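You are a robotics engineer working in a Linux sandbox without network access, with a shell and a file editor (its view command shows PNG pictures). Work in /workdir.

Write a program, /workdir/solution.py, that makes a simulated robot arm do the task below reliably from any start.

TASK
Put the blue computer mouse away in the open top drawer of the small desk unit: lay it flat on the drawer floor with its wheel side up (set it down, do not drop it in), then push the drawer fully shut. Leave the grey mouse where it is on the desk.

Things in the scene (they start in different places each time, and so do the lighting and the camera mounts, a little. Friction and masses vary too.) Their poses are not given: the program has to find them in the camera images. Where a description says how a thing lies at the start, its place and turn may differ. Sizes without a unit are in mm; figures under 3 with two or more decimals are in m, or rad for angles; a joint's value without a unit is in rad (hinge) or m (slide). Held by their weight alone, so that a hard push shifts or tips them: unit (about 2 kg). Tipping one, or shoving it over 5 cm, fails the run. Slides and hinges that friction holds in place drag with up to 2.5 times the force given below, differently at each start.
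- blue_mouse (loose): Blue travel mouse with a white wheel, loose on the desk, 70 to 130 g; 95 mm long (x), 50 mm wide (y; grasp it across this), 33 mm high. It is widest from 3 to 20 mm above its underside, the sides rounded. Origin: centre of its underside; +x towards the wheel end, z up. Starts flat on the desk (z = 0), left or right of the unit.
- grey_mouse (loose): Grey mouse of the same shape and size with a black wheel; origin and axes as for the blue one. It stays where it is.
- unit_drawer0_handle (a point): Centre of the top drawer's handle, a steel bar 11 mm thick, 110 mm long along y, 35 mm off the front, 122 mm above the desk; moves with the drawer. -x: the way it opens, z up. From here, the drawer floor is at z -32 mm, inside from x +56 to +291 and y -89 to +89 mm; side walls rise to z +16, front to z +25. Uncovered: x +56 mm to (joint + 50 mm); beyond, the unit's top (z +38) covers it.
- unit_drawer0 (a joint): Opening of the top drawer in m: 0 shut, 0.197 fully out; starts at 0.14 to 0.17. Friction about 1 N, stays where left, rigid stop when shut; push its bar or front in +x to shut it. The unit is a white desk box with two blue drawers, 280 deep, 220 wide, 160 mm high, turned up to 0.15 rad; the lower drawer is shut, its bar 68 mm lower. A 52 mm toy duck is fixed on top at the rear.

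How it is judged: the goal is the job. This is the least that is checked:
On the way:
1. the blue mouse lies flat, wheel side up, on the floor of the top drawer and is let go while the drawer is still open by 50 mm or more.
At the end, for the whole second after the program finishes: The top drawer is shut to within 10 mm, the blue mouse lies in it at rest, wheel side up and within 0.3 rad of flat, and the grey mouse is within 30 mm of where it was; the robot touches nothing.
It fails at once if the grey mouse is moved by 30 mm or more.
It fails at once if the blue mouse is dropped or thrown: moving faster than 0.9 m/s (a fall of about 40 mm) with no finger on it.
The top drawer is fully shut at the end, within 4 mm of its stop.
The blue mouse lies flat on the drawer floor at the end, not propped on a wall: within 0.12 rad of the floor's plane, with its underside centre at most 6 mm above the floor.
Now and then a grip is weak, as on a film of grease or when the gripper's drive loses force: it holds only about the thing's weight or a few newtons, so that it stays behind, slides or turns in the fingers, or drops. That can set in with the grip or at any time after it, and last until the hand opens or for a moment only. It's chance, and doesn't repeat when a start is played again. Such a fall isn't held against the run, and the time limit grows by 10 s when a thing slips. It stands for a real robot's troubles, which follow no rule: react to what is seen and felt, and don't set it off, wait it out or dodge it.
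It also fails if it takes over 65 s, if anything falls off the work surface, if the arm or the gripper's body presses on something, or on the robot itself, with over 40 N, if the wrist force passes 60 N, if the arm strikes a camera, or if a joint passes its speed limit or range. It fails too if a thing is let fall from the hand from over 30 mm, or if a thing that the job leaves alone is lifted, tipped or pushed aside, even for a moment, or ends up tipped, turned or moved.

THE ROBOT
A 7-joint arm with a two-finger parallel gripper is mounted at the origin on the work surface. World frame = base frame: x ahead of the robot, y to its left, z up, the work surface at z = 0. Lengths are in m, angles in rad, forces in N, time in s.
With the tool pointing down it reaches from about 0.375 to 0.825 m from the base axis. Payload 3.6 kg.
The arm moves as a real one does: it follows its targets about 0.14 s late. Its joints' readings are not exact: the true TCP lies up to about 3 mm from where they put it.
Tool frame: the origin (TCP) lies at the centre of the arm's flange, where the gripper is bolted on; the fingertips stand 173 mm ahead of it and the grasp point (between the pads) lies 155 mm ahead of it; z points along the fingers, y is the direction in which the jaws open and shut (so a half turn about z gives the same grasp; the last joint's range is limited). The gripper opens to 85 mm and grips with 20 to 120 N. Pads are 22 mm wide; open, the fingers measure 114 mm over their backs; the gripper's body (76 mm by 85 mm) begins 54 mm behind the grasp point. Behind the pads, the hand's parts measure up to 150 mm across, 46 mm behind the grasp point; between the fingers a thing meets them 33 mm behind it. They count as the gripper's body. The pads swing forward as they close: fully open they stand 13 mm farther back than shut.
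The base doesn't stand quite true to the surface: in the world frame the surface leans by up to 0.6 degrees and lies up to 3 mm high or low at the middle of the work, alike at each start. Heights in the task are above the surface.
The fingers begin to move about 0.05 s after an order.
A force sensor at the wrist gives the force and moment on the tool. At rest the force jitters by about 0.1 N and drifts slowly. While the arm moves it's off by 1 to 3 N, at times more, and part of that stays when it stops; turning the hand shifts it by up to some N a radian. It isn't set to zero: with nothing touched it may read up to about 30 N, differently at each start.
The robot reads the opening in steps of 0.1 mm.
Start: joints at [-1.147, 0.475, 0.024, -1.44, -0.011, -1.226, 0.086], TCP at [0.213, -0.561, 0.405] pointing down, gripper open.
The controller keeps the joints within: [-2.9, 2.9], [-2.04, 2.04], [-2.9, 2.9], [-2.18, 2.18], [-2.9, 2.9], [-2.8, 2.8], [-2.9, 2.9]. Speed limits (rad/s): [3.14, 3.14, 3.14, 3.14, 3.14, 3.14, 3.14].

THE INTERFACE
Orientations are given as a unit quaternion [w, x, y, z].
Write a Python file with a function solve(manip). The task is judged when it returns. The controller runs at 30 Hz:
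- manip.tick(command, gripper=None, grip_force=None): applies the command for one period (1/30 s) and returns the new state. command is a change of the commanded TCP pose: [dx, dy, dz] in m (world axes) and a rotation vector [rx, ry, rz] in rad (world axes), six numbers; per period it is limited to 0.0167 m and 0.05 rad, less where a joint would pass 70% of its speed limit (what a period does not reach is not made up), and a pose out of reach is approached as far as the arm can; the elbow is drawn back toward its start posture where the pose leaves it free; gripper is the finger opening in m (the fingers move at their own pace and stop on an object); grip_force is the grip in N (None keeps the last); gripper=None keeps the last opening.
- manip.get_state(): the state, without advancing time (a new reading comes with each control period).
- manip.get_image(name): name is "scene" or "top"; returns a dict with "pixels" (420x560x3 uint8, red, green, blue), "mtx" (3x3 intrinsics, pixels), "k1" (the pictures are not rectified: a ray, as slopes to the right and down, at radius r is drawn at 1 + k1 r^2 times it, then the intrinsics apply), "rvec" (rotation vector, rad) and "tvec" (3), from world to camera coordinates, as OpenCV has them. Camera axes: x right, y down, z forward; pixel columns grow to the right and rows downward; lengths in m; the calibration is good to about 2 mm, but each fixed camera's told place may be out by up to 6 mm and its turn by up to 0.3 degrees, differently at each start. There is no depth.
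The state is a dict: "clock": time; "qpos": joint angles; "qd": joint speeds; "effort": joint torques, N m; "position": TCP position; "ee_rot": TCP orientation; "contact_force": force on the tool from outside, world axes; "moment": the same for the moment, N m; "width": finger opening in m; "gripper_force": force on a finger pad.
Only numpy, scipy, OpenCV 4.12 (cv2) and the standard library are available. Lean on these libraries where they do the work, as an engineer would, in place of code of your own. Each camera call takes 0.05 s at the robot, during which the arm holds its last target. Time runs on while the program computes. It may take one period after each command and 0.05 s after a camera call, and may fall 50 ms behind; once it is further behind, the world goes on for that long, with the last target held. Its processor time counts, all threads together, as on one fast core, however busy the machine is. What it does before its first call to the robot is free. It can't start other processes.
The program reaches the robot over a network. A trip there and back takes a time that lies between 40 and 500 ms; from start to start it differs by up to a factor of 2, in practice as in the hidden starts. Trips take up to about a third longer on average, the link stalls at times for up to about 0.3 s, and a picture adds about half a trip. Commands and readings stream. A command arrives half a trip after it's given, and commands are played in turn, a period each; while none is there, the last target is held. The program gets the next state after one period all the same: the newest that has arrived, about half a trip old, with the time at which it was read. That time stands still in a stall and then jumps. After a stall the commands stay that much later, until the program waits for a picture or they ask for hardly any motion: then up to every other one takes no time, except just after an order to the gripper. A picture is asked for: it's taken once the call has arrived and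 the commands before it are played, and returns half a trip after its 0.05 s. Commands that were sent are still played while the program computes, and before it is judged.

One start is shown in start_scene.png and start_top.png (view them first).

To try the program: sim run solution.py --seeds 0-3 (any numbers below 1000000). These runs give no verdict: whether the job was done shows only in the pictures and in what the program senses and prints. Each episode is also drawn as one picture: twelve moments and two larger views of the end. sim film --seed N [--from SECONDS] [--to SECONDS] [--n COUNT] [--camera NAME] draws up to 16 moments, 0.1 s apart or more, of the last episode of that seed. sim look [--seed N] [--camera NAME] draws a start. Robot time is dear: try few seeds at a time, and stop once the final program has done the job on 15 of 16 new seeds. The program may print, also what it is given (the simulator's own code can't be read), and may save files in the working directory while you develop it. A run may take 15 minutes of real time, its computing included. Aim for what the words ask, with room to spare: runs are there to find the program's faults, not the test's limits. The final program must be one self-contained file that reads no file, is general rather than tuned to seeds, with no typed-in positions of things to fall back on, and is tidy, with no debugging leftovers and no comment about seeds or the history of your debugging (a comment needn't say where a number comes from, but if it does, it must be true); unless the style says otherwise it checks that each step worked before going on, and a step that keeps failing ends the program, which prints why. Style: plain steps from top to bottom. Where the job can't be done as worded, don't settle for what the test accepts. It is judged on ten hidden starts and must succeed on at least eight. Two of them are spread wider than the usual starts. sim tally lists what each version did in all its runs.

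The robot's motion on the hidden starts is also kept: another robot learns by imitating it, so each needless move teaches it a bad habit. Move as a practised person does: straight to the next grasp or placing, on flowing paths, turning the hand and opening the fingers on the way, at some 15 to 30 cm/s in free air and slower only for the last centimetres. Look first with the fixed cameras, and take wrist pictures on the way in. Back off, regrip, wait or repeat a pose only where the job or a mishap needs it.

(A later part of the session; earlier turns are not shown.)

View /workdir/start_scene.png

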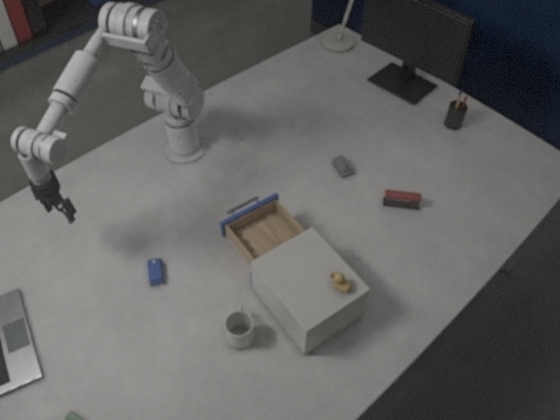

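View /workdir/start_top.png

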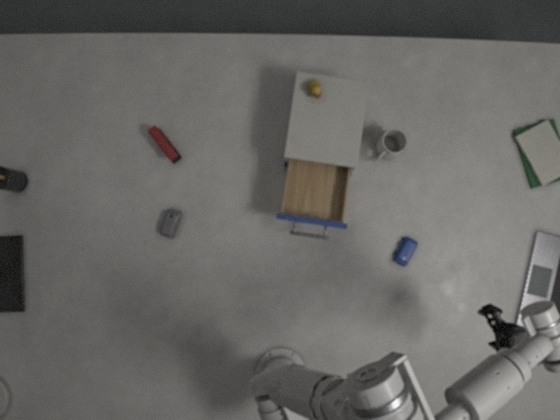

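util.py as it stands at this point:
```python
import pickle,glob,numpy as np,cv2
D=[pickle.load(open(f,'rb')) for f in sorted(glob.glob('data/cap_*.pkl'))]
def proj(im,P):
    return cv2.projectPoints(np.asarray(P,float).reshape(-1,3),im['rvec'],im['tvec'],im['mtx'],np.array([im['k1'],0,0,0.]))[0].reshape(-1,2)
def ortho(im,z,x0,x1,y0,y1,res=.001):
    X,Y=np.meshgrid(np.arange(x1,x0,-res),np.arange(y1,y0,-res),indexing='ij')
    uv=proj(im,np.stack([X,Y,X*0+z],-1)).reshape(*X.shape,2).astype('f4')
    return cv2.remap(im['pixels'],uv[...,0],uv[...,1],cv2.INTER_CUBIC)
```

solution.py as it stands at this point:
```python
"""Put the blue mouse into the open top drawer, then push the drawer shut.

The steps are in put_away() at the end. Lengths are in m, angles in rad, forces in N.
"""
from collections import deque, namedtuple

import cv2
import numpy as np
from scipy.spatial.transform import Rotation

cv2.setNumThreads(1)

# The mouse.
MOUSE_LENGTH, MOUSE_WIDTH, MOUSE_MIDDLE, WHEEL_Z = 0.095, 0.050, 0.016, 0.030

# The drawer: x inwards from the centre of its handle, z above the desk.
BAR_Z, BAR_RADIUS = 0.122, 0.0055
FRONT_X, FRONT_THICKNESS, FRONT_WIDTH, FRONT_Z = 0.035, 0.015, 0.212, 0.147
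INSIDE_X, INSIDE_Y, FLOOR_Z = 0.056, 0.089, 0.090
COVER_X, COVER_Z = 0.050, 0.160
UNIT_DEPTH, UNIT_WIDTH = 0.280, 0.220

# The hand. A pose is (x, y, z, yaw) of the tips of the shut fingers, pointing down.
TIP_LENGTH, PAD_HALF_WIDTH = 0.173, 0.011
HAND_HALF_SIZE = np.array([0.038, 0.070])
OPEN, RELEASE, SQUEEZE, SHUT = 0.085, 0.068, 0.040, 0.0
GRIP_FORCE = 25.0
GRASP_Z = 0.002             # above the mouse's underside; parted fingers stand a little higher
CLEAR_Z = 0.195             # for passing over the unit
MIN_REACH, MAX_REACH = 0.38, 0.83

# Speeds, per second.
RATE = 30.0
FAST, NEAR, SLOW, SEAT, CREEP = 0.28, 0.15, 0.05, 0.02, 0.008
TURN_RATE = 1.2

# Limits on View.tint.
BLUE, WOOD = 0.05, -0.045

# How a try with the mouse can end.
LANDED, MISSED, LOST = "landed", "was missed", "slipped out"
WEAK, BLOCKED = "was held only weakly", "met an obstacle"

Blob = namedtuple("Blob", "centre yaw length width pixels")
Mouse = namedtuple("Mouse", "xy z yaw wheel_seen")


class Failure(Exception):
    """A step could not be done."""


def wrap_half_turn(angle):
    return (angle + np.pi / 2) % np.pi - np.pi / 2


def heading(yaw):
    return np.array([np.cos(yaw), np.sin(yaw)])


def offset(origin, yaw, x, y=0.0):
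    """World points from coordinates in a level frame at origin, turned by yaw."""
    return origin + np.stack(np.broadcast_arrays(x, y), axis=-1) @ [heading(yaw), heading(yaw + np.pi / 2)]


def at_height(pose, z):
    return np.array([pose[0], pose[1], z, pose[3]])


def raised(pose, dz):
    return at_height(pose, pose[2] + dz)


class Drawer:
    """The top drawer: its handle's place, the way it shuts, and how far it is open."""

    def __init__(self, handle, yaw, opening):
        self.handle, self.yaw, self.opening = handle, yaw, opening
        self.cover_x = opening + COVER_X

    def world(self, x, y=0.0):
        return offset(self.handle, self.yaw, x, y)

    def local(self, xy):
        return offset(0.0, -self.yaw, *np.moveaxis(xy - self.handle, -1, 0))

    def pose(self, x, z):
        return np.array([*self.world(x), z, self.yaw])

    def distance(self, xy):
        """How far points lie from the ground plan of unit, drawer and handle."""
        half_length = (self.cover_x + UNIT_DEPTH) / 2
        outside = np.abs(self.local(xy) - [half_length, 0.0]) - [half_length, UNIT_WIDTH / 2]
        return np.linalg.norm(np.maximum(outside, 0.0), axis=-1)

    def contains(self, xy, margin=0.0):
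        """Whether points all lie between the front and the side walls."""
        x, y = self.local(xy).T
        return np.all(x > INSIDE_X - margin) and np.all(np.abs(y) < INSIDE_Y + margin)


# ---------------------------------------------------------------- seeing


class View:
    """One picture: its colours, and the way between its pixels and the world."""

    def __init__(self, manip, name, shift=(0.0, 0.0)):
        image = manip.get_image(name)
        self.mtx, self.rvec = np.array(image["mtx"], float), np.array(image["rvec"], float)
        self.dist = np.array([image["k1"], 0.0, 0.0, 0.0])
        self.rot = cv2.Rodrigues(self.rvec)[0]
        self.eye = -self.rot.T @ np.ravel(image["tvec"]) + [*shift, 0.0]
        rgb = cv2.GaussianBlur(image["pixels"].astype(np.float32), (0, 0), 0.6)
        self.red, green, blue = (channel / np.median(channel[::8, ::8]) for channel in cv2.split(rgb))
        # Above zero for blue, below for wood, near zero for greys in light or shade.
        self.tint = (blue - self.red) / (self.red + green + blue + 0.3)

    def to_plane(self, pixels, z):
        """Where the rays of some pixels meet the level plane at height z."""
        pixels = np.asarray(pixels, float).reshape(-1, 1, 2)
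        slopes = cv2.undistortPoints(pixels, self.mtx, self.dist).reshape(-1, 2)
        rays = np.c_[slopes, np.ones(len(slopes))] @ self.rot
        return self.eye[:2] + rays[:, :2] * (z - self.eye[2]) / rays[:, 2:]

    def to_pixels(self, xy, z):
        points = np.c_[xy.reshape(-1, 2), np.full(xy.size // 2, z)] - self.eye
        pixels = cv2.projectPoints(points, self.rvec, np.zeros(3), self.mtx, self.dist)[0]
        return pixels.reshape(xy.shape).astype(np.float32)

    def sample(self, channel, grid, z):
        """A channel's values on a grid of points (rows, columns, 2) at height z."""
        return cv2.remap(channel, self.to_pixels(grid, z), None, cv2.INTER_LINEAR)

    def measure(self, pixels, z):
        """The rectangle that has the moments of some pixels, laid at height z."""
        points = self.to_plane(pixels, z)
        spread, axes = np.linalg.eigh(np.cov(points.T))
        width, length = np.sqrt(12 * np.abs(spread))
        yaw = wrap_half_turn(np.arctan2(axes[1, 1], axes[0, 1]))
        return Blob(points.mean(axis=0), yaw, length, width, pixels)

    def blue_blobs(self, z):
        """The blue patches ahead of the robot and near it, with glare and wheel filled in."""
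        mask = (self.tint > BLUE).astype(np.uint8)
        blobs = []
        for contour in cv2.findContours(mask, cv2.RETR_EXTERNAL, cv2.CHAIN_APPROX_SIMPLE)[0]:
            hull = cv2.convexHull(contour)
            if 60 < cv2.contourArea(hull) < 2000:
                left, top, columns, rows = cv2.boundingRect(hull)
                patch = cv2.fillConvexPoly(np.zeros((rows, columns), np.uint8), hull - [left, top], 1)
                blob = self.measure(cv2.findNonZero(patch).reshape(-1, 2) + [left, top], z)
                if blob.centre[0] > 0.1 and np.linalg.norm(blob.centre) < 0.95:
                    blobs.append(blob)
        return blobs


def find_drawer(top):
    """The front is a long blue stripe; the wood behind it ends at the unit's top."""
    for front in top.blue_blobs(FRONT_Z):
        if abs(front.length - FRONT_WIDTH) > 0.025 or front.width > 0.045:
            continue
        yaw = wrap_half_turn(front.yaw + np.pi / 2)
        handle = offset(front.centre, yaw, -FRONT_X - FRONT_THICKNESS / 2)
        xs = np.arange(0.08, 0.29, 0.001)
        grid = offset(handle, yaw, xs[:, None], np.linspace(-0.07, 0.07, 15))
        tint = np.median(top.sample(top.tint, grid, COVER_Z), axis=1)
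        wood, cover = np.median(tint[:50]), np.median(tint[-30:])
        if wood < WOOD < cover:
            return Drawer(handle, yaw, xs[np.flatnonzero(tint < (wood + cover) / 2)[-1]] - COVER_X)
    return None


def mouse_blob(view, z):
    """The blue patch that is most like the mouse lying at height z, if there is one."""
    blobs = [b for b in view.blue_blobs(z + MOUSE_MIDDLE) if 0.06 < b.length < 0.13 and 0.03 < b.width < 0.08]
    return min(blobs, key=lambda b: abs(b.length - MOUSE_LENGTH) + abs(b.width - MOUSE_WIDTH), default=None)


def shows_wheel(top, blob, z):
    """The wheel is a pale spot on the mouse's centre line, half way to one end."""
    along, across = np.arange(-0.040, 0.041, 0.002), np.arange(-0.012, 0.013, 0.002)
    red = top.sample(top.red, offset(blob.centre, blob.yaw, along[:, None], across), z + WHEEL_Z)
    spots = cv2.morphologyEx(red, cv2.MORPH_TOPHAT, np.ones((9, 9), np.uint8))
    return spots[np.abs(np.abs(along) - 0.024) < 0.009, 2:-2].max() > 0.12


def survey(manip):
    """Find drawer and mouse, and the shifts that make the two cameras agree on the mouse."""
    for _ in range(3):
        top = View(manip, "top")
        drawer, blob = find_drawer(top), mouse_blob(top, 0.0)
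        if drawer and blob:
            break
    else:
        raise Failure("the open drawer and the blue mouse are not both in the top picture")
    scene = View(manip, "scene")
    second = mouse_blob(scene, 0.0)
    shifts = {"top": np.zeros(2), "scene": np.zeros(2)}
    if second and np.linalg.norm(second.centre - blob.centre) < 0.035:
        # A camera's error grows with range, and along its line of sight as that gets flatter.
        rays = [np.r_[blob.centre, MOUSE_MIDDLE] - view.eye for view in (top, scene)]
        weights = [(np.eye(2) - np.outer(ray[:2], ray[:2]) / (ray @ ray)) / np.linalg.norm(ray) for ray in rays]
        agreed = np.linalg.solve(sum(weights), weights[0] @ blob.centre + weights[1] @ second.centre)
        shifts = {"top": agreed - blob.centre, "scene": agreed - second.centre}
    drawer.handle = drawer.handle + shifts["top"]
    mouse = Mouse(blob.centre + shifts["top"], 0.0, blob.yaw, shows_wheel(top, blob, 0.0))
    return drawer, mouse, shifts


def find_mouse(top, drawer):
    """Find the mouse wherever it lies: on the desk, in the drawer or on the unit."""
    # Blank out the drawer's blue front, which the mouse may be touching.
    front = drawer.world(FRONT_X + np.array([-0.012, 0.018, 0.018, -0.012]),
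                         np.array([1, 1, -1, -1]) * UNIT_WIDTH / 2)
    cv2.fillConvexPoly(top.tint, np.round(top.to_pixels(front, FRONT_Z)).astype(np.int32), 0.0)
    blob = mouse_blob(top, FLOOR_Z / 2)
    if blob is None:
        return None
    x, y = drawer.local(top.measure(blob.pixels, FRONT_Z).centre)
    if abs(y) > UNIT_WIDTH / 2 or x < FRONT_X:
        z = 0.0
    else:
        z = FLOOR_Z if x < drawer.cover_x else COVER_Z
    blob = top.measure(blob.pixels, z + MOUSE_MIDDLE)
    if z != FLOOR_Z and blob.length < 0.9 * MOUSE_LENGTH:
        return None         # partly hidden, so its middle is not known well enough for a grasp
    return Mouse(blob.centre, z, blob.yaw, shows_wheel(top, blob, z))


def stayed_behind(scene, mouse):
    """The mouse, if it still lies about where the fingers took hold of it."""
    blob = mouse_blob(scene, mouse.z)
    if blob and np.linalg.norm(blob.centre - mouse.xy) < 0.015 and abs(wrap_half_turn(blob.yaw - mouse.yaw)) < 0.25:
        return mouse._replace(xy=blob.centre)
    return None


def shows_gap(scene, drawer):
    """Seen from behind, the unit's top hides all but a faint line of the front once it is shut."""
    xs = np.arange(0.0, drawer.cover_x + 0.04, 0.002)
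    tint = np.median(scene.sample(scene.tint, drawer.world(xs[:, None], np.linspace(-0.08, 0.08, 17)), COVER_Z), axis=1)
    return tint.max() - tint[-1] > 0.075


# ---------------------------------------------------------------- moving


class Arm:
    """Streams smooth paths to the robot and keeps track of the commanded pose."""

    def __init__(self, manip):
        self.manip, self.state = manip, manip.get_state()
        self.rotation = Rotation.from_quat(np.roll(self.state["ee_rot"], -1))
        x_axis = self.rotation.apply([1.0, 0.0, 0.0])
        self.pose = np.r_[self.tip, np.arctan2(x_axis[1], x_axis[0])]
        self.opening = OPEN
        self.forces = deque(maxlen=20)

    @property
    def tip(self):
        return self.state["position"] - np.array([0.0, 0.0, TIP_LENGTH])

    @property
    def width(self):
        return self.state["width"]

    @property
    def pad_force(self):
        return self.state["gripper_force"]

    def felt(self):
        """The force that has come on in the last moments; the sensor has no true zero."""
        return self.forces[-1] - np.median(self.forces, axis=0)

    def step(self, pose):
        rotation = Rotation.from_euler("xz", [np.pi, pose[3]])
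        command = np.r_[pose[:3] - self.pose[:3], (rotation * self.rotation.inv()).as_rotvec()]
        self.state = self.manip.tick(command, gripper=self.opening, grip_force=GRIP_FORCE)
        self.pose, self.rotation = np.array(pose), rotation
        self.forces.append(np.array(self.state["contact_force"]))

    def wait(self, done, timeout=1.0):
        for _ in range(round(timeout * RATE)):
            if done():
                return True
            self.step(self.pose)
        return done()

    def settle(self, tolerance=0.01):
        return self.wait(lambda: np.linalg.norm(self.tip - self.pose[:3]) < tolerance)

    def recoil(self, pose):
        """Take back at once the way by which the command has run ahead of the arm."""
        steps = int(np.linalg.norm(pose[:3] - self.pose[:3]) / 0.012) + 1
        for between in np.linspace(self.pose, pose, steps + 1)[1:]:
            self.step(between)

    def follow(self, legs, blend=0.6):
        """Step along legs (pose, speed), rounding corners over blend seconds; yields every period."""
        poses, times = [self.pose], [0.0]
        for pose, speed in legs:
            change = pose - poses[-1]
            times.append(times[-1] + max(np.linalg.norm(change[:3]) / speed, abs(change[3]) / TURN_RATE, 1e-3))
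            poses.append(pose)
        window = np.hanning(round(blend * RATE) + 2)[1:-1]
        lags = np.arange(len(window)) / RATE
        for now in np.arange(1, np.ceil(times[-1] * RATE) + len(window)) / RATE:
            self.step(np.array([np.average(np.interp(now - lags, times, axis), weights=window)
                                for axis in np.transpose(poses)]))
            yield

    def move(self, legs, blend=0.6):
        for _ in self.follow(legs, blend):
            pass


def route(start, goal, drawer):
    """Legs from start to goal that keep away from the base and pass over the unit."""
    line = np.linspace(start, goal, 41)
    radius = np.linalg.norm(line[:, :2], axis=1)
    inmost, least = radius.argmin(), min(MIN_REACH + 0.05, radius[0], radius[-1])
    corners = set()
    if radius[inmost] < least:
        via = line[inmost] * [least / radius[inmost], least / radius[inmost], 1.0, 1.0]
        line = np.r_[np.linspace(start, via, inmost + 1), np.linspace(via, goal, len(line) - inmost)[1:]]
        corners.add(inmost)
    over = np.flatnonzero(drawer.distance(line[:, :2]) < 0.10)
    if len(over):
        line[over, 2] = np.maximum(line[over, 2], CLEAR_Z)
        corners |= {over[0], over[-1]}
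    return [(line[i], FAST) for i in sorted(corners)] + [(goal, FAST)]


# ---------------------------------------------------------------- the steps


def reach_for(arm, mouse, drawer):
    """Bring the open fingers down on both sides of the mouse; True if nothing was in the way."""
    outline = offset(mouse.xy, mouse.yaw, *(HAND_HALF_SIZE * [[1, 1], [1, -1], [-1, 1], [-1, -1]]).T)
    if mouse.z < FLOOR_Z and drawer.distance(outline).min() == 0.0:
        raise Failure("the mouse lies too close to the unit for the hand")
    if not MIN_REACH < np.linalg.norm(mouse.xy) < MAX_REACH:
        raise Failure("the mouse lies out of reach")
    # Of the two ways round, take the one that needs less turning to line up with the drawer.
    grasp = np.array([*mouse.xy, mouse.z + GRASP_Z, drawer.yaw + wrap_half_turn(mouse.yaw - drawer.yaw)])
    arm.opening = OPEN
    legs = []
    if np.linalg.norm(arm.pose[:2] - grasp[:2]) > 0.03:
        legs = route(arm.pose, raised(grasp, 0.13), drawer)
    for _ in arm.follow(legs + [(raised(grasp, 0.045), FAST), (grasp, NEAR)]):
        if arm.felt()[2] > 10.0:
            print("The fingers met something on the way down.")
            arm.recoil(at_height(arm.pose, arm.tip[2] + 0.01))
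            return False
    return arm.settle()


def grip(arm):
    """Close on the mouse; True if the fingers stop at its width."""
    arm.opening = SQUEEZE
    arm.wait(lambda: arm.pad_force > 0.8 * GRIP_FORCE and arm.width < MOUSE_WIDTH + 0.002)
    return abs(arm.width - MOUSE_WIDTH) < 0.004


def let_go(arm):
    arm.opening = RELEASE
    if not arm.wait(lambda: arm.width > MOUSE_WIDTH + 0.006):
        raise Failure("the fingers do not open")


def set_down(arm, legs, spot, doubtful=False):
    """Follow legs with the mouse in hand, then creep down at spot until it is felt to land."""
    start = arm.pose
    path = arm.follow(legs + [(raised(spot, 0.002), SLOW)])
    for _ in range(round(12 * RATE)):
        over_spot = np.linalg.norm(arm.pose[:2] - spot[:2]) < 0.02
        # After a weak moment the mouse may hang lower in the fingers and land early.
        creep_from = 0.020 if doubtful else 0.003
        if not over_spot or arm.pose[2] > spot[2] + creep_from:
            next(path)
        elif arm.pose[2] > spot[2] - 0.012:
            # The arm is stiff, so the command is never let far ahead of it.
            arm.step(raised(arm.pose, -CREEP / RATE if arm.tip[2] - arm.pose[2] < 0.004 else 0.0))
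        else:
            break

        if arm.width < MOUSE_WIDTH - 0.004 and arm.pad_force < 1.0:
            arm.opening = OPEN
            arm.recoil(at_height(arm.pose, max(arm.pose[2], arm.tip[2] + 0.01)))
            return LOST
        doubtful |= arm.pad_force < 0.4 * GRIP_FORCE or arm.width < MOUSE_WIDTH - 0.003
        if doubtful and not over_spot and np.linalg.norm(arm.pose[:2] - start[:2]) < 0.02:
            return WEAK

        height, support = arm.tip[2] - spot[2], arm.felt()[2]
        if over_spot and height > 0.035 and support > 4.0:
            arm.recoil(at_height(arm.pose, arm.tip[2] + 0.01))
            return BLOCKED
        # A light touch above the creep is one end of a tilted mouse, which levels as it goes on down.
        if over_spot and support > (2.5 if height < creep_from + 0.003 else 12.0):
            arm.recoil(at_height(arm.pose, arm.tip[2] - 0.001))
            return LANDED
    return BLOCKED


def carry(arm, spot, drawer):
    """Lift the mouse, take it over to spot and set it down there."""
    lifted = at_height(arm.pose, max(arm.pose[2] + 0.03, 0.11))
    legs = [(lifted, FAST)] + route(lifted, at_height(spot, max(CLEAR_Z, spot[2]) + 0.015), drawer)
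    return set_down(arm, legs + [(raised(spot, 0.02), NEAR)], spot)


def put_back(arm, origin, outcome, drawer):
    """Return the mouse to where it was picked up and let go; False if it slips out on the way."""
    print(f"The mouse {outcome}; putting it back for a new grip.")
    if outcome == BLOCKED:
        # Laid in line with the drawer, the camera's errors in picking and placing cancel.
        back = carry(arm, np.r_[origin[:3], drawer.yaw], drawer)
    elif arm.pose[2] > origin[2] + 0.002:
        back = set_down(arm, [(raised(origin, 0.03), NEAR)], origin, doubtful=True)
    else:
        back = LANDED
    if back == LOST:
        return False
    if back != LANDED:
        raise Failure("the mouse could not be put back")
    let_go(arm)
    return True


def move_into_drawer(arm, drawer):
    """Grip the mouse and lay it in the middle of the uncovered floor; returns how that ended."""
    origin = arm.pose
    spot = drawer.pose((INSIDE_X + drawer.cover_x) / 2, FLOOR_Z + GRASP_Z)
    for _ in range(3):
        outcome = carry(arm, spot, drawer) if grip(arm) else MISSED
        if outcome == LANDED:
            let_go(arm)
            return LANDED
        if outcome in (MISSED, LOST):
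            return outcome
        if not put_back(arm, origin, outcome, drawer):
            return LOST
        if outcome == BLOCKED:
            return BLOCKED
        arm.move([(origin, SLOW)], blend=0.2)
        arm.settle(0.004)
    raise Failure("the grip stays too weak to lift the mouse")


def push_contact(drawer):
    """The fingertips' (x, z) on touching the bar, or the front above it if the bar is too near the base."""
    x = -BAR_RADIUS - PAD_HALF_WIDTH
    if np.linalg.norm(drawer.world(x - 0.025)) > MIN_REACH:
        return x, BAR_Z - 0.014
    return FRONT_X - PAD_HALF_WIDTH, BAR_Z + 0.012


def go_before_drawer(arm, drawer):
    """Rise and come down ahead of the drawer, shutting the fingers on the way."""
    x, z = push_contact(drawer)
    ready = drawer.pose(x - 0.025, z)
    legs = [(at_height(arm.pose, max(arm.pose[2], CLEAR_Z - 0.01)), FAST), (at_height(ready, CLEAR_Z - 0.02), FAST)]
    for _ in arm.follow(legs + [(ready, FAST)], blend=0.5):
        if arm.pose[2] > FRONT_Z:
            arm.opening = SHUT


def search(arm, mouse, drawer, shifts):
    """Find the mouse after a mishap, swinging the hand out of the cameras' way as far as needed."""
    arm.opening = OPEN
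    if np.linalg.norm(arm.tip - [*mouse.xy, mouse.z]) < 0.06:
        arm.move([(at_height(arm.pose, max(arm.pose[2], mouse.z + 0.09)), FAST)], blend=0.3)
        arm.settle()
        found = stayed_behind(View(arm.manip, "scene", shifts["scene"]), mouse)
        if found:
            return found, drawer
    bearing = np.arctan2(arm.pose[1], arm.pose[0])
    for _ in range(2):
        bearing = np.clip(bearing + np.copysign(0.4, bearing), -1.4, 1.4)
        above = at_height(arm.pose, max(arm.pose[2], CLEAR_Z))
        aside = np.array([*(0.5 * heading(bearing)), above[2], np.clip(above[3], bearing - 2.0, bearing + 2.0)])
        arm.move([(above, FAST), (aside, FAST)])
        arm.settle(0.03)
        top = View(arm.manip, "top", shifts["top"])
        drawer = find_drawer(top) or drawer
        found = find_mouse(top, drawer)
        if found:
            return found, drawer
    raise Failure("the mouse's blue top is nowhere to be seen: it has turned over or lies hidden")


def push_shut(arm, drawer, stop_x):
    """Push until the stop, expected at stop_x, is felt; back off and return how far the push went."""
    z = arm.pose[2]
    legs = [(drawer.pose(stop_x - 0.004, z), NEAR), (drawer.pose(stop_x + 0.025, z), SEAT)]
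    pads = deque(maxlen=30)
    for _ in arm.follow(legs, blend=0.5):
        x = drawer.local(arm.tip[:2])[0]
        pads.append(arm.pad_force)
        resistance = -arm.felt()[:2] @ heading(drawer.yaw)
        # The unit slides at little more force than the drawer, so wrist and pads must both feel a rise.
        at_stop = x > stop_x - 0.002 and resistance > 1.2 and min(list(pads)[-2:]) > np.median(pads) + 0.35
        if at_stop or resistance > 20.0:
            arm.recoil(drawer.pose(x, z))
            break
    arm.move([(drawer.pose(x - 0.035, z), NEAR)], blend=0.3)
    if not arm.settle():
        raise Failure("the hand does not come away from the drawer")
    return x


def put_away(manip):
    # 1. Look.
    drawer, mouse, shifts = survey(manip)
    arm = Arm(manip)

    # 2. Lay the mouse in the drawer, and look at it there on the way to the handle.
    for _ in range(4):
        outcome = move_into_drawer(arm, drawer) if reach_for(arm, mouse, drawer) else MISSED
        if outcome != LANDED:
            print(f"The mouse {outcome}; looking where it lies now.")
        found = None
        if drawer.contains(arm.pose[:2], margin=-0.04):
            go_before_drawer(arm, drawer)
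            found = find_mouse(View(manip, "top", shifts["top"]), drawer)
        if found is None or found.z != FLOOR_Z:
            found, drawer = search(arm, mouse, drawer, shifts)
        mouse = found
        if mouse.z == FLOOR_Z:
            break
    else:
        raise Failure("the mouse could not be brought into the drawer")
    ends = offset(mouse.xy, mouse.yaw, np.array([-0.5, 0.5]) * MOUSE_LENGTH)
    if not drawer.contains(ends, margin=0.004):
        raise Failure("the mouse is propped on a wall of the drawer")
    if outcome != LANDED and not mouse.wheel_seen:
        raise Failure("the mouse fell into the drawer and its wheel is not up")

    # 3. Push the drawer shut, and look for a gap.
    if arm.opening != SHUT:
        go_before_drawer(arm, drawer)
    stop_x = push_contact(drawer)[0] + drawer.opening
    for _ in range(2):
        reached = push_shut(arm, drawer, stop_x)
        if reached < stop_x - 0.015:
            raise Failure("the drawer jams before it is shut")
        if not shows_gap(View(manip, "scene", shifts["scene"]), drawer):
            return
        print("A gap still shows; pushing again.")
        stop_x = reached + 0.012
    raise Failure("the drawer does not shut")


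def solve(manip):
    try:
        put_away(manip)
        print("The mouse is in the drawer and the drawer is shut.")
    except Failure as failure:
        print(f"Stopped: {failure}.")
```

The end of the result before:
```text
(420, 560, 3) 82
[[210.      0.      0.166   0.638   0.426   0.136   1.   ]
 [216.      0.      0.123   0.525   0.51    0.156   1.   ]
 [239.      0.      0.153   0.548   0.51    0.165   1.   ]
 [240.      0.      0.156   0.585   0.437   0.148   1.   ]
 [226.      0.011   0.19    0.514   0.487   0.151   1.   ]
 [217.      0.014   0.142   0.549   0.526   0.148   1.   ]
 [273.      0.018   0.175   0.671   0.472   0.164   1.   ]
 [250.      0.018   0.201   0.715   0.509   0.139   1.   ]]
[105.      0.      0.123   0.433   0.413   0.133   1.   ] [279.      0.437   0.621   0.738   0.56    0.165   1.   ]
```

```bash
cd /workdir; python3 - <<'E'
from util import *
from solution import *
class M:
    def __init__(s,im): s.im=im
    def get_image(s,n): return s.im
T=[]
for s in (210,216,239,240,226,217,273,250):
    px=cv2.imread('looks/%d.png'%s)
    v=View(M(dict(D[1]['top'][0],pixels=px[:,:,::-1])),'top'); d=find_drawer(v); b=mouse_blob(v,0)
    print(s,d.local(b.centre).round(3),round(wrap_half_turn(b.yaw-d.yaw),2),d.cover_x.round(3),d.handle.round(3))
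    u=int(v.to_pixels(d.world(.1),.1)[0])
    T.append(cv2.resize(px[90:290,u-120:u+120],None,fx=2,fy=2,interpolation=cv2.INTER_CUBIC))
cv2.imwrite('z.png',cv2.convertScaleAbs(np.vstack([np.hstack(T[:4]),np.hstack(T[4:])]),alpha=1.4))
E
```

View /workdir/z.png

```text
210 [ 0.167 -0.166] 0.05 0.186 [ 0.419 -0.078]
216 [-0.017  0.123] 0.48 0.206 [0.504 0.08 ]
239 [ 0.001 -0.153] -0.87 0.215 [ 0.506 -0.065]
240 [ 0.121 -0.156] 1.38 0.198 [ 0.436 -0.029]
226 [-0.003  0.19 ] 1.04 0.201 [0.486 0.038]
217 [-0.018  0.142] -1.3 0.198 [0.516 0.102]
273 [ 0.144 -0.175] 1.43 0.214 [ 0.467 -0.072]
250 [0.127 0.201] 0.9 0.189 [0.49  0.136]
```

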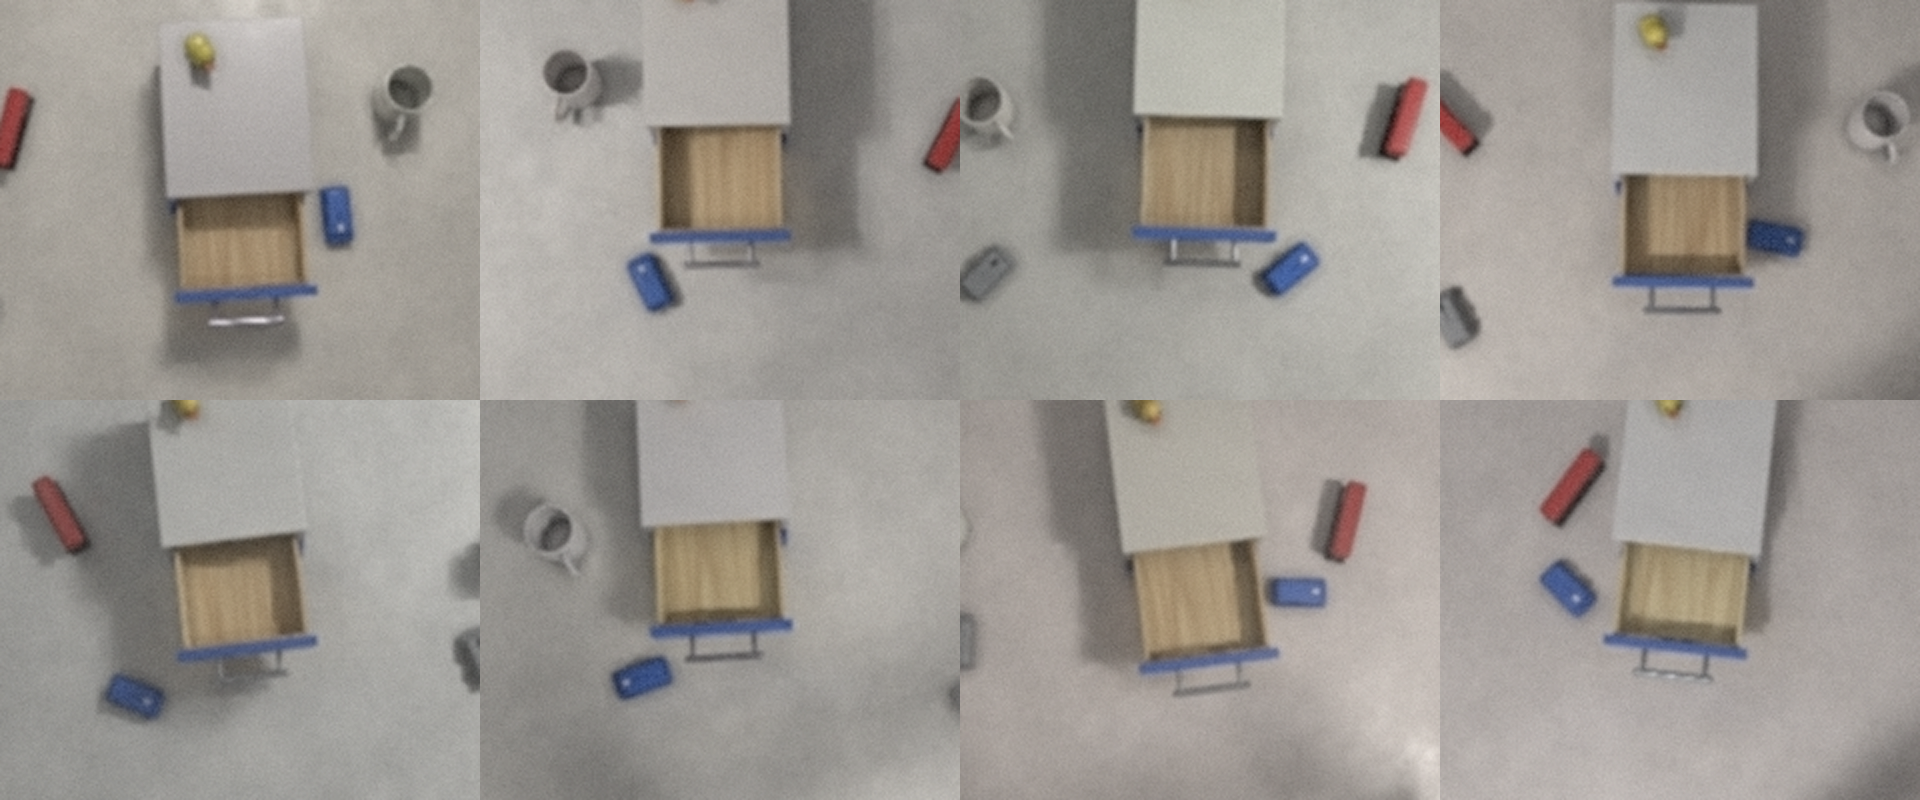

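```bash
cd /workdir; cp solution.py v11.py; python3 - <<'E'
from util import *
from solution import *
class M:
    def __init__(s,im): s.im=im
    def get_image(s,n): return s.im
T=[]
for f in sorted(glob.glob('looks/*.png')):
    px=cv2.imread(f)
    v=View(M(dict(D[1]['top'][0],pixels=px[:,:,::-1])),'top'); b=mouse_blob(v,0)
    o=v.to_pixels(offset(b.centre,b.yaw,*(np.array([.03,.075])*[[1,1],[1,-1],[-1,-1],[-1,1]]).T),.07)
    cv2.polylines(px,[np.round(o).astype('i4')],True,(0,255,0),1)
    T.append(cv2.resize(cv2.getRectSubPix(px,(110,110),tuple(map(float,o.mean(0)))),(165,165)))
T+=[T[0]*0]*2
cv2.imwrite('z.png',cv2.convertScaleAbs(np.vstack([np.hstack(T[i:i+12]) for i in range(0,84,12)]),alpha=1.4))
E
```

View /workdir/z.png

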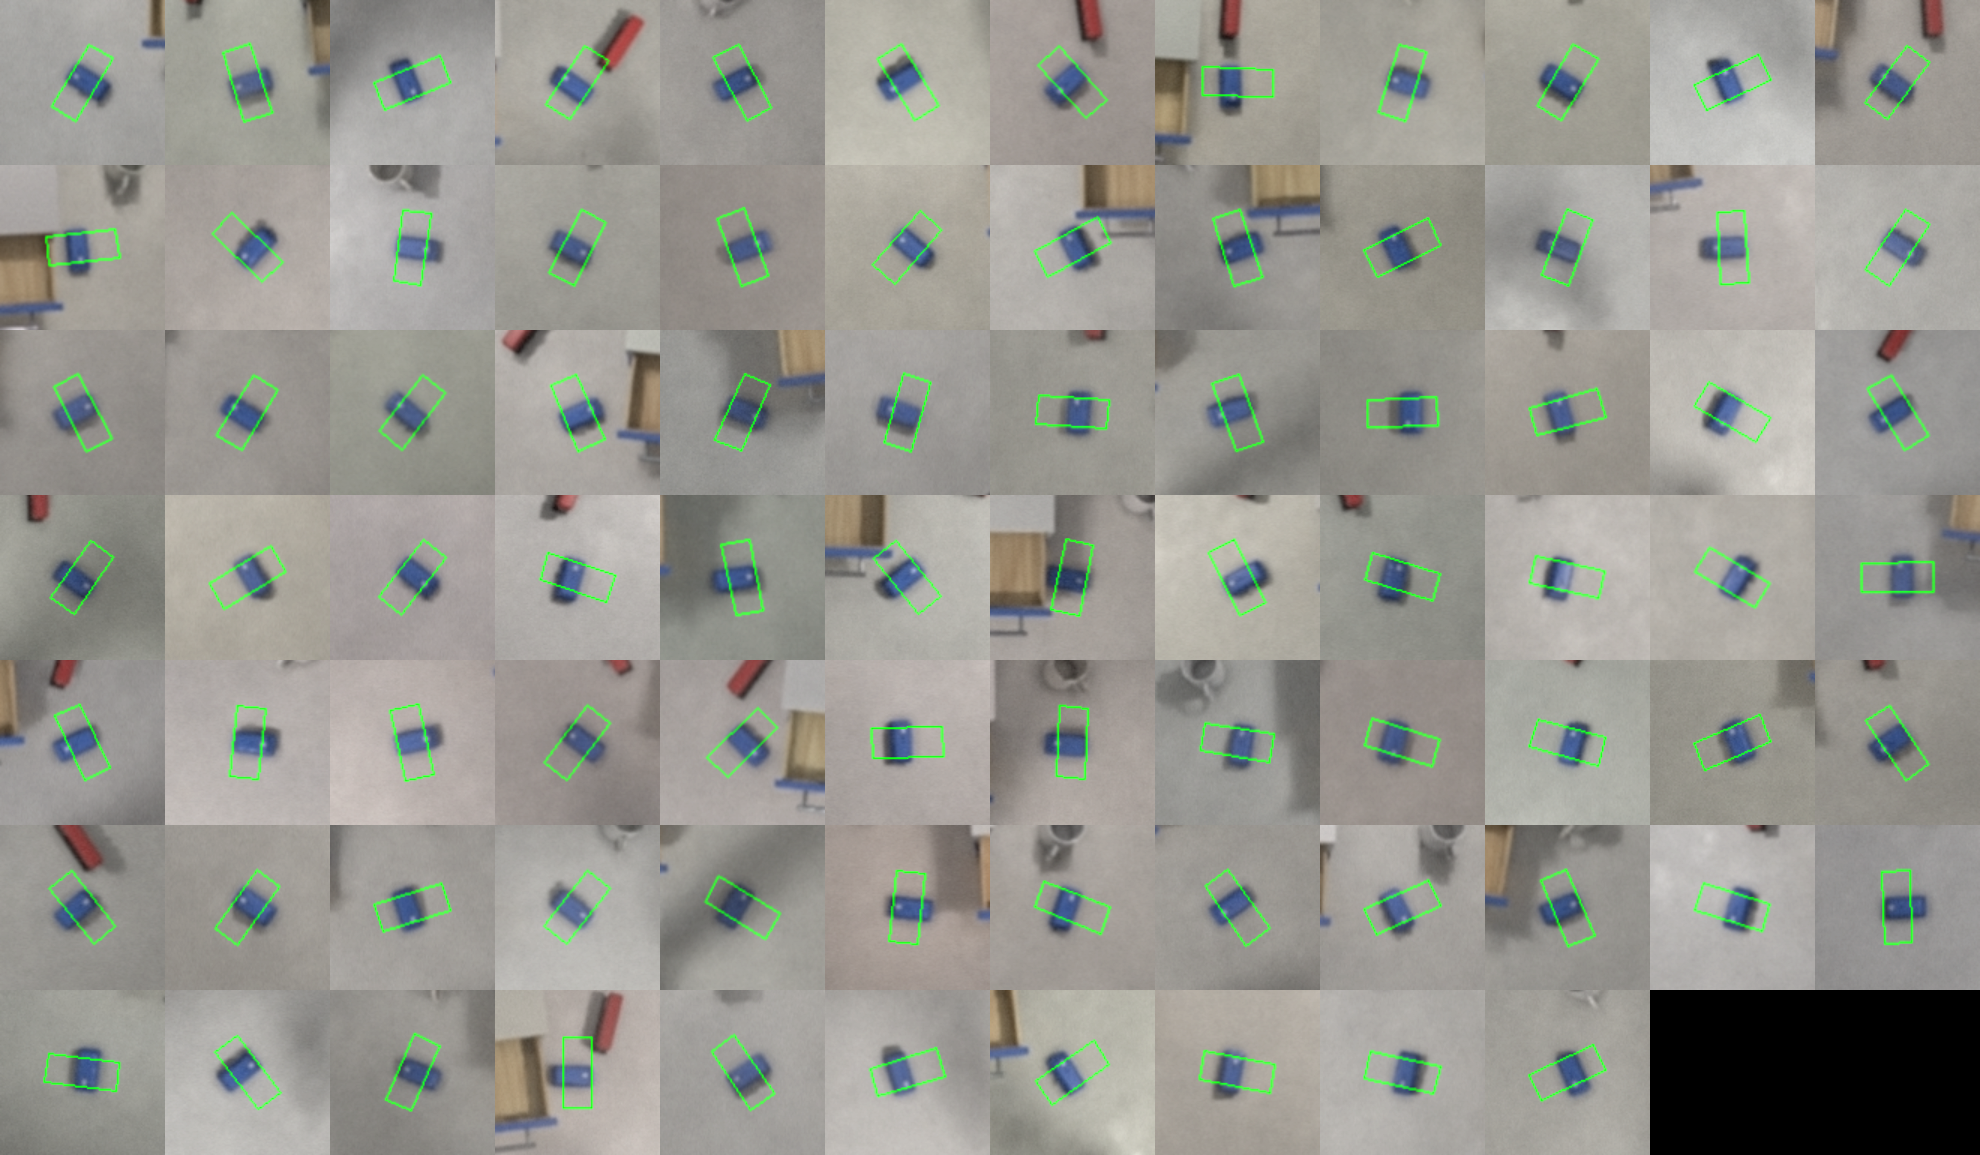

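```bash
cd /workdir; python3 - <<'E'
s=open('solution.py').read()
def rep(a,b):
    global s
    assert s.count(a)==1,(a,s.count(a)); s=s.replace(a,b)
def between(a,b,new):
    global s
    i=s.index(a); j=s.index(b,i); s=s[:i]+new+s[j:]
rep("from collections import deque, namedtuple\n","from collections import deque, namedtuple\nfrom itertools import product\n")
between("BAR_Z, BAR_RADIUS","OPEN, RELEASE",'''BAR_Z, BAR_RADIUS, BAR_Y = 0.122, 0.0055, 0.055
FRONT_X, FRONT_BACK_X, FRONT_Y, FRONT_Z = 0.035, 0.050, 0.106, 0.147
INSIDE_X, INSIDE_Y, FLOOR_Z = 0.056, 0.089, 0.090
SIDE_Y, SIDE_Z = 0.097, 0.138
UNIT_DEPTH, UNIT_Y, COVER_Z = 0.280, 0.110, 0.160

# The hand. A pose is (x, y, z, yaw, pitch, roll) at the tips of the shut fingers; zero angles point down.
TIP_LENGTH, PAD_HALF_WIDTH = 0.173, 0.011
# The open hand as slices (half size in x, half size in y, distance behind the tips).
HAND_SLICES = [(0.011, 0.057, 0.013), (0.011, 0.060, 0.045), (0.020, 0.075, 0.062), (0.038, 0.043, 0.072),
               (0.020, 0.075, 0.090), (0.038, 0.043, 0.110), (0.020, 0.070, 0.115), (0.050, 0.050, 0.173)]
''')
between("def at_height","# ---------------------------------------------------------------- seeing",'''def corners(origin, yaw, half_x, half_y):
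    return offset(origin, yaw, half_x * np.array([1, 1, -1, -1]), half_y * np.array([1, -1, -1, 1]))


def at_height(pose, z):
    return np.r_[pose[:2], z, pose[3:]]


def raised(pose, dz):
    return at_height(pose, pose[2] + dz)


def tool_rotation(pose):
    return Rotation.from_euler("xyz", [np.pi + pose[5], pose[4], pose[3]])


class Drawer:
    """The top drawer: its handle's place, the way it shuts, and how far it is open."""

    def __init__(self, handle, yaw, opening):
        self.handle, self.yaw, self.opening = handle, yaw, opening
        self.cover_x = opening + FRONT_BACK_X
        # Handle, front, tray, lower drawer's front and unit, each as (from x, to x, half width, top).
        self.boxes = np.array([(-BAR_RADIUS, FRONT_X, BAR_Y, BAR_Z + BAR_RADIUS),
                               (FRONT_X, FRONT_BACK_X, FRONT_Y, FRONT_Z),
                               (FRONT_BACK_X, self.cover_x, SIDE_Y, SIDE_Z),
                               (opening + FRONT_X, self.cover_x, FRONT_Y, FLOOR_Z),
                               (self.cover_x, self.cover_x + UNIT_DEPTH, UNIT_Y, COVER_Z)])

    def world(self, x, y=0.0):
        return offset(self.handle, self.yaw, x, y)

    def local(self, xy):
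        return offset(0.0, -self.yaw, *np.moveaxis(xy - self.handle, -1, 0))

    def pose(self, x, z):
        return np.r_[self.world(x), z, self.yaw, 0.0, 0.0]

    def distance(self, xy, z=0.0):
        """How far points are from unit, drawer and handle, counting the space under them as taken."""
        x, y = np.moveaxis(self.local(xy)[..., None], -2, 0)
        front, back, half_width, top = self.boxes.T
        gaps = np.broadcast_arrays(np.maximum(front - x, x - back), np.abs(y) - half_width,
                                   np.asarray(z)[..., None] - top)
        return np.linalg.norm(np.maximum(gaps, 0.0), axis=0).min(axis=-1)

    def contains(self, xy, margin=0.0):
        """Whether points all lie between the front and the side walls."""
        x, y = self.local(xy).T
        return np.all(x > INSIDE_X - margin) and np.all(np.abs(y) < INSIDE_Y + margin)

    def hides(self, view, xy):
        """Whether the unit reaches into a camera's sight of any of some points just above the desk."""
        sight = np.linspace(np.c_[xy, np.full(len(xy), MOUSE_MIDDLE)], view.eye, 250)[:35]
        return self.distance(sight[..., :2], sight[..., 2]).min() < 0.005


''')
between("def find_drawer","def mouse_blob",'''def find_drawer(top):
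    """The drawer is a patch of wood that runs from the blue front to the edge of the unit's top."""
    contours = cv2.findContours((top.tint < WOOD).astype(np.uint8), cv2.RETR_EXTERNAL, cv2.CHAIN_APPROX_SIMPLE)[0]
    for contour in contours:
        if cv2.contourArea(contour) < 1200:
            continue
        centre, size, degrees = cv2.minAreaRect(top.to_plane(contour, SIDE_Z).astype(np.float32))
        if abs(max(size) - 2 * SIDE_Y) > 0.015:
            continue
        yaw = wrap_half_turn(2 * np.radians(degrees)) / 2
        xs, ys = np.arange(0.0, 0.125, 0.0005), np.linspace(-0.08, 0.08, 17)
        ahead = top.sample(top.tint, offset(centre, yaw, -xs[:, None], ys), FRONT_Z)
        behind = top.sample(top.tint, offset(centre, yaw, xs[:, None], ys), COVER_Z)
        if np.median(ahead.max(axis=0)) < BLUE:
            continue
        near, far = (xs[np.argmax(tint > (tint.max(axis=0) + np.median(tint[:80])) / 2, axis=0)]
                     for tint in (ahead, behind))
        slope = np.median([(near[j] - near[i]) / (ys[j] - ys[i]) for i, j in zip(range(8), range(9, 17))])
        front = offset(centre, yaw, -np.median(near))
        return Drawer(offset(front, yaw + slope, -FRONT_BACK_X), yaw + slope, np.median(near + far))
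    return None


''')
between("def survey","def shows_gap",'''def find_mouse(top, drawer):
    """Find the mouse wherever it lies: on the desk, in the drawer or on the unit."""
    # Blank out the drawer's blue front, which the mouse may be touching.
    front = corners(drawer.world(FRONT_X + 0.003), drawer.yaw, 0.015, FRONT_Y + 0.003)
    cv2.fillConvexPoly(top.tint, np.round(top.to_pixels(front, FRONT_Z)).astype(np.int32), 0.0)
    blob = mouse_blob(top, FLOOR_Z / 2)
    if blob is None:
        return None
    x, y = drawer.local(top.measure(blob.pixels, FRONT_Z).centre)
    if abs(y) > SIDE_Y or x < FRONT_X:
        z = 0.0
    else:
        z = FLOOR_Z if x < drawer.cover_x else COVER_Z
    blob = top.measure(blob.pixels, z + MOUSE_MIDDLE)
    centre = blob.centre
    if z == 0.0 and drawer.hides(top, corners(centre, blob.yaw, MOUSE_LENGTH / 2, MOUSE_WIDTH / 2)):
        # What is missing from its length and width is on the unit's side.
        for yaw, missing in (blob.yaw, MOUSE_LENGTH - blob.length), (blob.yaw + np.pi / 2, MOUSE_WIDTH - blob.width):
            shifted = offset(centre, yaw, np.array([-0.5, 0.5]) * max(missing, 0.0))
            centre = shifted[drawer.distance(shifted).argmin()]
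    elif z != FLOOR_Z and blob.length < 0.87 * MOUSE_LENGTH:
        return None         # partly behind the arm, so its middle is not known well enough for a grasp
    return Mouse(centre, z, blob.yaw, shows_wheel(top, blob, z))


def second_sight(scene, mouse, drawer, tolerance):
    """Where the scene camera puts the mouse, if it sees it whole and about where it is expected."""
    if drawer.hides(scene, corners(mouse.xy, mouse.yaw, MOUSE_LENGTH / 2, MOUSE_WIDTH / 2)):
        return None
    blob = mouse_blob(scene, mouse.z)
    if blob and np.linalg.norm(blob.centre - mouse.xy) < tolerance and abs(wrap_half_turn(blob.yaw - mouse.yaw)) < 0.3:
        return blob.centre
    return None


def survey(manip):
    """Find drawer and mouse, and the shifts that make the two cameras agree on the mouse."""
    for _ in range(3):
        top = View(manip, "top")
        drawer = find_drawer(top)
        mouse = drawer and find_mouse(top, drawer)
        if mouse:
            break
    else:
        raise Failure("the open drawer and the blue mouse are not both in the top picture")
    scene = View(manip, "scene")
    second = second_sight(scene, mouse, drawer, 0.035)
    shifts = {"top": np.zeros(2), "scene": np.zeros(2)}
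    if second is not None:
        # A camera's error grows with range, and along its line of sight as that gets flatter.
        rays = [np.r_[mouse.xy, MOUSE_MIDDLE] - view.eye for view in (top, scene)]
        weights = [(np.eye(2) - np.outer(ray[:2], ray[:2]) / (ray @ ray)) / np.linalg.norm(ray) for ray in rays]
        agreed = np.linalg.solve(sum(weights), weights[0] @ mouse.xy + weights[1] @ second)
        shifts = {"top": agreed - mouse.xy, "scene": agreed - second}
    drawer.handle = drawer.handle + shifts["top"]
    return drawer, mouse._replace(xy=mouse.xy + shifts["top"]), shifts


''')
between("        self.rotation = Rotation.from_quat","    @property\n    def width",'''        self.rotation = self.measured_rotation
        roll, pitch, yaw = (self.rotation * Rotation.from_euler("x", np.pi)).as_euler("xyz")
        self.pose = np.r_[self.tip, yaw, pitch, roll]
        self.opening = OPEN
        self.forces = deque(maxlen=20)

    @property
    def measured_rotation(self):
        return Rotation.from_quat(np.roll(self.state["ee_rot"], -1))

    @property
    def tip(self):
        return self.state["position"] + self.measured_rotation.apply([0.0, 0.0, TIP_LENGTH])

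''')
rep('''        rotation = Rotation.from_euler("xz", [np.pi, pose[3]])
        command = np.r_[pose[:3] - self.pose[:3], (rotation * self.rotation.inv()).as_rotvec()]
''','''        rotation = tool_rotation(pose)
        swing = (rotation.as_matrix() - self.rotation.as_matrix())[:, 2] * TIP_LENGTH
        command = np.r_[pose[:3] - self.pose[:3] - swing, (rotation * self.rotation.inv()).as_rotvec()]
''')
rep('''            change = pose - poses[-1]
            times.append(times[-1] + max(np.linalg.norm(change[:3]) / speed, abs(change[3]) / TURN_RATE, 1e-3))
''','''            distance, turn = np.linalg.norm((pose - poses[-1]).reshape(2, 3), axis=1)
            times.append(times[-1] + max(distance / speed, turn / TURN_RATE, 1e-3))
''')
s=s.replace("corners = set()","bends = set()").replace("corners.add(","bends.add(").replace("corners |=","bends |=").replace("sorted(corners)","sorted(bends)")
rep("via = line[inmost] * [least / radius[inmost], least / radius[inmost], 1.0, 1.0]","via = np.r_[line[inmost, :2] * least / radius[inmost], line[inmost, 2:]]")
between("def reach_for","    for _ in arm.follow(legs + [(raised(grasp",'''def plan_grasp(mouse, drawer):
    """The grasp pose: upright and central, or shifted and leaning just enough to keep clear of the unit."""
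    if not MIN_REACH < np.linalg.norm(mouse.xy) < MAX_REACH:
        raise Failure("the mouse lies out of reach")
    # Of the two ways round, take the one that needs less turning to line up with the drawer.
    yaw = drawer.yaw + wrap_half_turn(mouse.yaw - drawer.yaw)
    rim = np.linspace([[1, 1], [1, -1], [-1, -1], [-1, 1]], [[1, -1], [-1, -1], [-1, 1], [1, 1]], 12, endpoint=False)
    hand = np.vstack([np.c_[rim.reshape(-1, 2) * [x, y], np.full(48, -behind)] for x, y, behind in HAND_SLICES])
    options = []
    for along, across, pitch, roll in product((0.0, -0.012, 0.012), (0.0, -0.006, 0.006, -0.011, 0.011),
                                              (0.0, -0.25, 0.25), (0.0, -0.2, 0.2)):
        z = mouse.z + GRASP_Z + PAD_HALF_WIDTH * abs(pitch) + MOUSE_WIDTH / 2 * abs(roll)
        pose = np.r_[offset(mouse.xy, yaw, along, across), z, yaw, pitch, roll]
        points = pose[:3] + tool_rotation(pose).apply(hand)
        finger_gap = (OPEN - MOUSE_WIDTH) / 2 - abs(across) - 0.015 * abs(roll)
        room = min(drawer.distance(points[:, :2], points[:, 2]).min(), finger_gap, ENOUGH_ROOM)
        effort = 0.1 * (abs(along) + abs(across)) + 0.008 * abs(pitch) + 0.015 * abs(roll)
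        if room == ENOUGH_ROOM and effort == 0.0:
            return pose
        if room > 0.001:
            options.append((room - effort, pose))
    if not options:
        raise Failure("the mouse lies too close to the unit for the hand")
    return max(options, key=lambda option: option[0])[1]


def reach_for(arm, grasp, drawer):
    """Bring the open fingers down on both sides of the mouse; True if nothing was in the way."""
    arm.opening = OPEN
    beside_unit = drawer.distance(grasp[:2]) < 0.10
    legs = []
    if np.linalg.norm(arm.pose[:2] - grasp[:2]) > 0.03:
        legs = route(arm.pose, at_height(grasp, max(grasp[2] + 0.13, CLEAR_Z * beside_unit)), drawer)
''')
rep("(raised(grasp, 0.045), FAST)","(raised(grasp, 0.045), NEAR if beside_unit else FAST)")
rep("MIN_REACH, MAX_REACH =","ENOUGH_ROOM = 0.014         # between the hand and the unit\nMIN_REACH, MAX_REACH =")
rep("arm.width < MOUSE_WIDTH + 0.002)\n    return abs(arm.width - MOUSE_WIDTH) < 0.004","arm.width < MOUSE_WIDTH + 0.004)\n    return abs(arm.width - MOUSE_WIDTH) < 0.005")
rep("arm.width > MOUSE_WIDTH + 0.006","arm.width > MOUSE_WIDTH + 0.007")
between("def carry","def put_back",'''def clear_of_unit(pose, drawer):
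    """The nearest pose at which the held mouse is out from under the drawer and can rise freely."""
    bearings = np.linspace(0.0, 2 * np.pi, 24, endpoint=False)
    around = pose[:2] + 0.01 * heading(bearings).T
    way = heading(bearings[drawer.distance(around).argmax()])
    for shift in np.arange(0.0, 0.08, 0.005):
        centre = pose[:2] + shift * way
        axis = offset(centre, pose[3], np.linspace(-0.5, 0.5, 7) * (MOUSE_LENGTH - MOUSE_WIDTH / 2))
        if drawer.distance(axis).min() > MOUSE_WIDTH / 2 + 0.008:
            break
    return np.r_[centre, pose[2:]]


def carry(arm, spot, drawer):
    """Lift the mouse, take it over to spot and set it down there."""
    free = clear_of_unit(arm.pose, drawer) if arm.pose[2] < FLOOR_Z / 2 else arm.pose
    legs = [] if np.allclose(free, arm.pose) else [(raised(free, 0.015), NEAR)]
    lifted = at_height(free, max(free[2] + 0.03, 0.11))
    legs += [(lifted, FAST)] + route(lifted, at_height(spot, max(CLEAR_Z, spot[2]) + 0.015), drawer)
    return set_down(arm, legs + [(raised(spot, 0.02), NEAR)], spot)


''')
rep("back = carry(arm, np.r_[origin[:3], drawer.yaw], drawer)","""x, y = drawer.local(origin[:2])
        xy = drawer.world(x, np.copysign(max(abs(y), UNIT_Y + 0.1), y))
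        back = carry(arm, np.r_[xy, origin[2], drawer.yaw, origin[4:]], drawer)""")
rep("def move_into_drawer(arm, drawer):","def move_into_drawer(arm, mouse, drawer):")
rep('''    spot = drawer.pose((INSIDE_X + drawer.cover_x) / 2, FLOOR_Z + GRASP_Z)
''','''    # The hand keeps the offset and lean that it has on the mouse, and leans towards the drawer's middle.
    along = (origin[:2] - mouse.xy) @ heading(origin[3])
    xy = drawer.world((INSIDE_X + drawer.cover_x) / 2 + along - 0.015 * origin[4], 0.07 * origin[5])
    spot = np.r_[xy, FLOOR_Z + origin[2] - mouse.z, drawer.yaw, origin[4:]]
''')
rep('''        found = stayed_behind(View(arm.manip, "scene", shifts["scene"]), mouse)
        if found:
            return found, drawer
''','''        xy = second_sight(View(arm.manip, "scene", shifts["scene"]), mouse, drawer, 0.015)
        if xy is not None:
            return mouse._replace(xy=xy), drawer
''')
rep("aside = np.array([*(0.5 * heading(bearing)), above[2], np.clip(above[3], bearing - 2.0, bearing + 2.0)])","aside = np.r_[0.5 * heading(bearing), above[2], np.clip(above[3], bearing - 2.0, bearing + 2.0), 0.0, 0.0]")
rep("        outcome = move_into_drawer(arm, drawer) if reach_for(arm, mouse, drawer) else MISSED","        grasp = plan_grasp(mouse, drawer)\n        outcome = move_into_drawer(arm, mouse, drawer) if reach_for(arm, grasp, drawer) else MISSED")
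open('solution.py','w').write(s)
E
cat > t4.py <<'E'
from util import *
from solution import *
import v11,time
np.set_printoptions(suppress=True,precision=3,linewidth=200)
class M:
    def __init__(s,im): s.im=im
    def get_image(s,n): return s.im
R=[]
for f in sorted(glob.glob('looks/*.png')):
    m=M(dict(D[1]['top'][0],pixels=cv2.imread(f)[:,:,::-1]))
    v=View(m,'top'); d=find_drawer(v); o=v11.find_drawer(v11.View(m,'top'))
    if not d: print(f,'no drawer'); continue
    mo=find_mouse(v,d)
    if not mo: print(f,'no mouse'); continue
    R.append([*(1e3*o.local(d.handle)),d.yaw-o.yaw,1e3*(d.opening-o.opening),1e3*d.opening])
    t=time.process_time()
    try:
        g=plan_grasp(mo,d); t=time.process_time()-t
        fr=clear_of_unit(g,d)
        if np.abs(g[:2]-mo.xy).max()>1e-6 or np.abs(g[4:]).max()>0 or not np.allclose(fr,g): print(f,d.local(mo.xy),offset(0,-g[3],*(g[:2]-mo.xy)),g[2:],'exit',(fr-g)[:2],round(t,3))
    except Failure as e: print(f,e)
R=np.array(R); print(R.mean(0),R.std(0),R.min(0),R.max(0),sep='\n')
class N:
    def __init__(s,d): s.d=d
    def get_image(s,n): return s.d[n][0]
print([np.abs(survey(N(d))[2]['top']).max().round(4).item() for d in D])
print(tool_rotation([0,0,0,0,.25,0]).apply([0,0,-1]),tool_rotation([0,0,0,0,0,.2]).apply([0,0,-1]))
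E
python3 t4.py
```

```text
looks/210.png [ 0.163 -0.171] [-0.012  0.   ] [ 0.01  0.09 -0.25  0.2 ] exit [0. 0.] 0.017
looks/216.png [-0.021  0.124] [0.    0.006] [ 0.007  0.493  0.    -0.2  ] exit [0. 0.] 0.016
looks/217.png [-0.021  0.139] [-0.012  0.   ] [ 0.002 -1.254  0.     0.   ] exit [0. 0.] 0.016
looks/239.png [-0.002 -0.153] [0.012 0.   ] [ 0.005 -0.906  0.25   0.   ] exit [0. 0.] 0.024
looks/240.png [ 0.119 -0.15 ] [-0.012 -0.   ] [0.002 1.357 0.    0.   ] exit [ 0.    -0.005] 0.017
[  2.952  -0.452   0.001  -2.116 148.079]
[0.732 2.51  0.006 0.922 7.953]
[  1.63   -5.622  -0.016  -4.5   131.5  ]
[  5.023   6.43    0.015  -0.    163.   ]
[0.0058, 0.0042, 0.0019, 0.001, 0.0022, 0.0025, 0.0034, 0.001, 0.0016, 0.0039, 0.0025, 0.0019, 0.0054, 0.0018]
[0.247 0.    0.969] [ 0.    -0.199  0.98 ]
```

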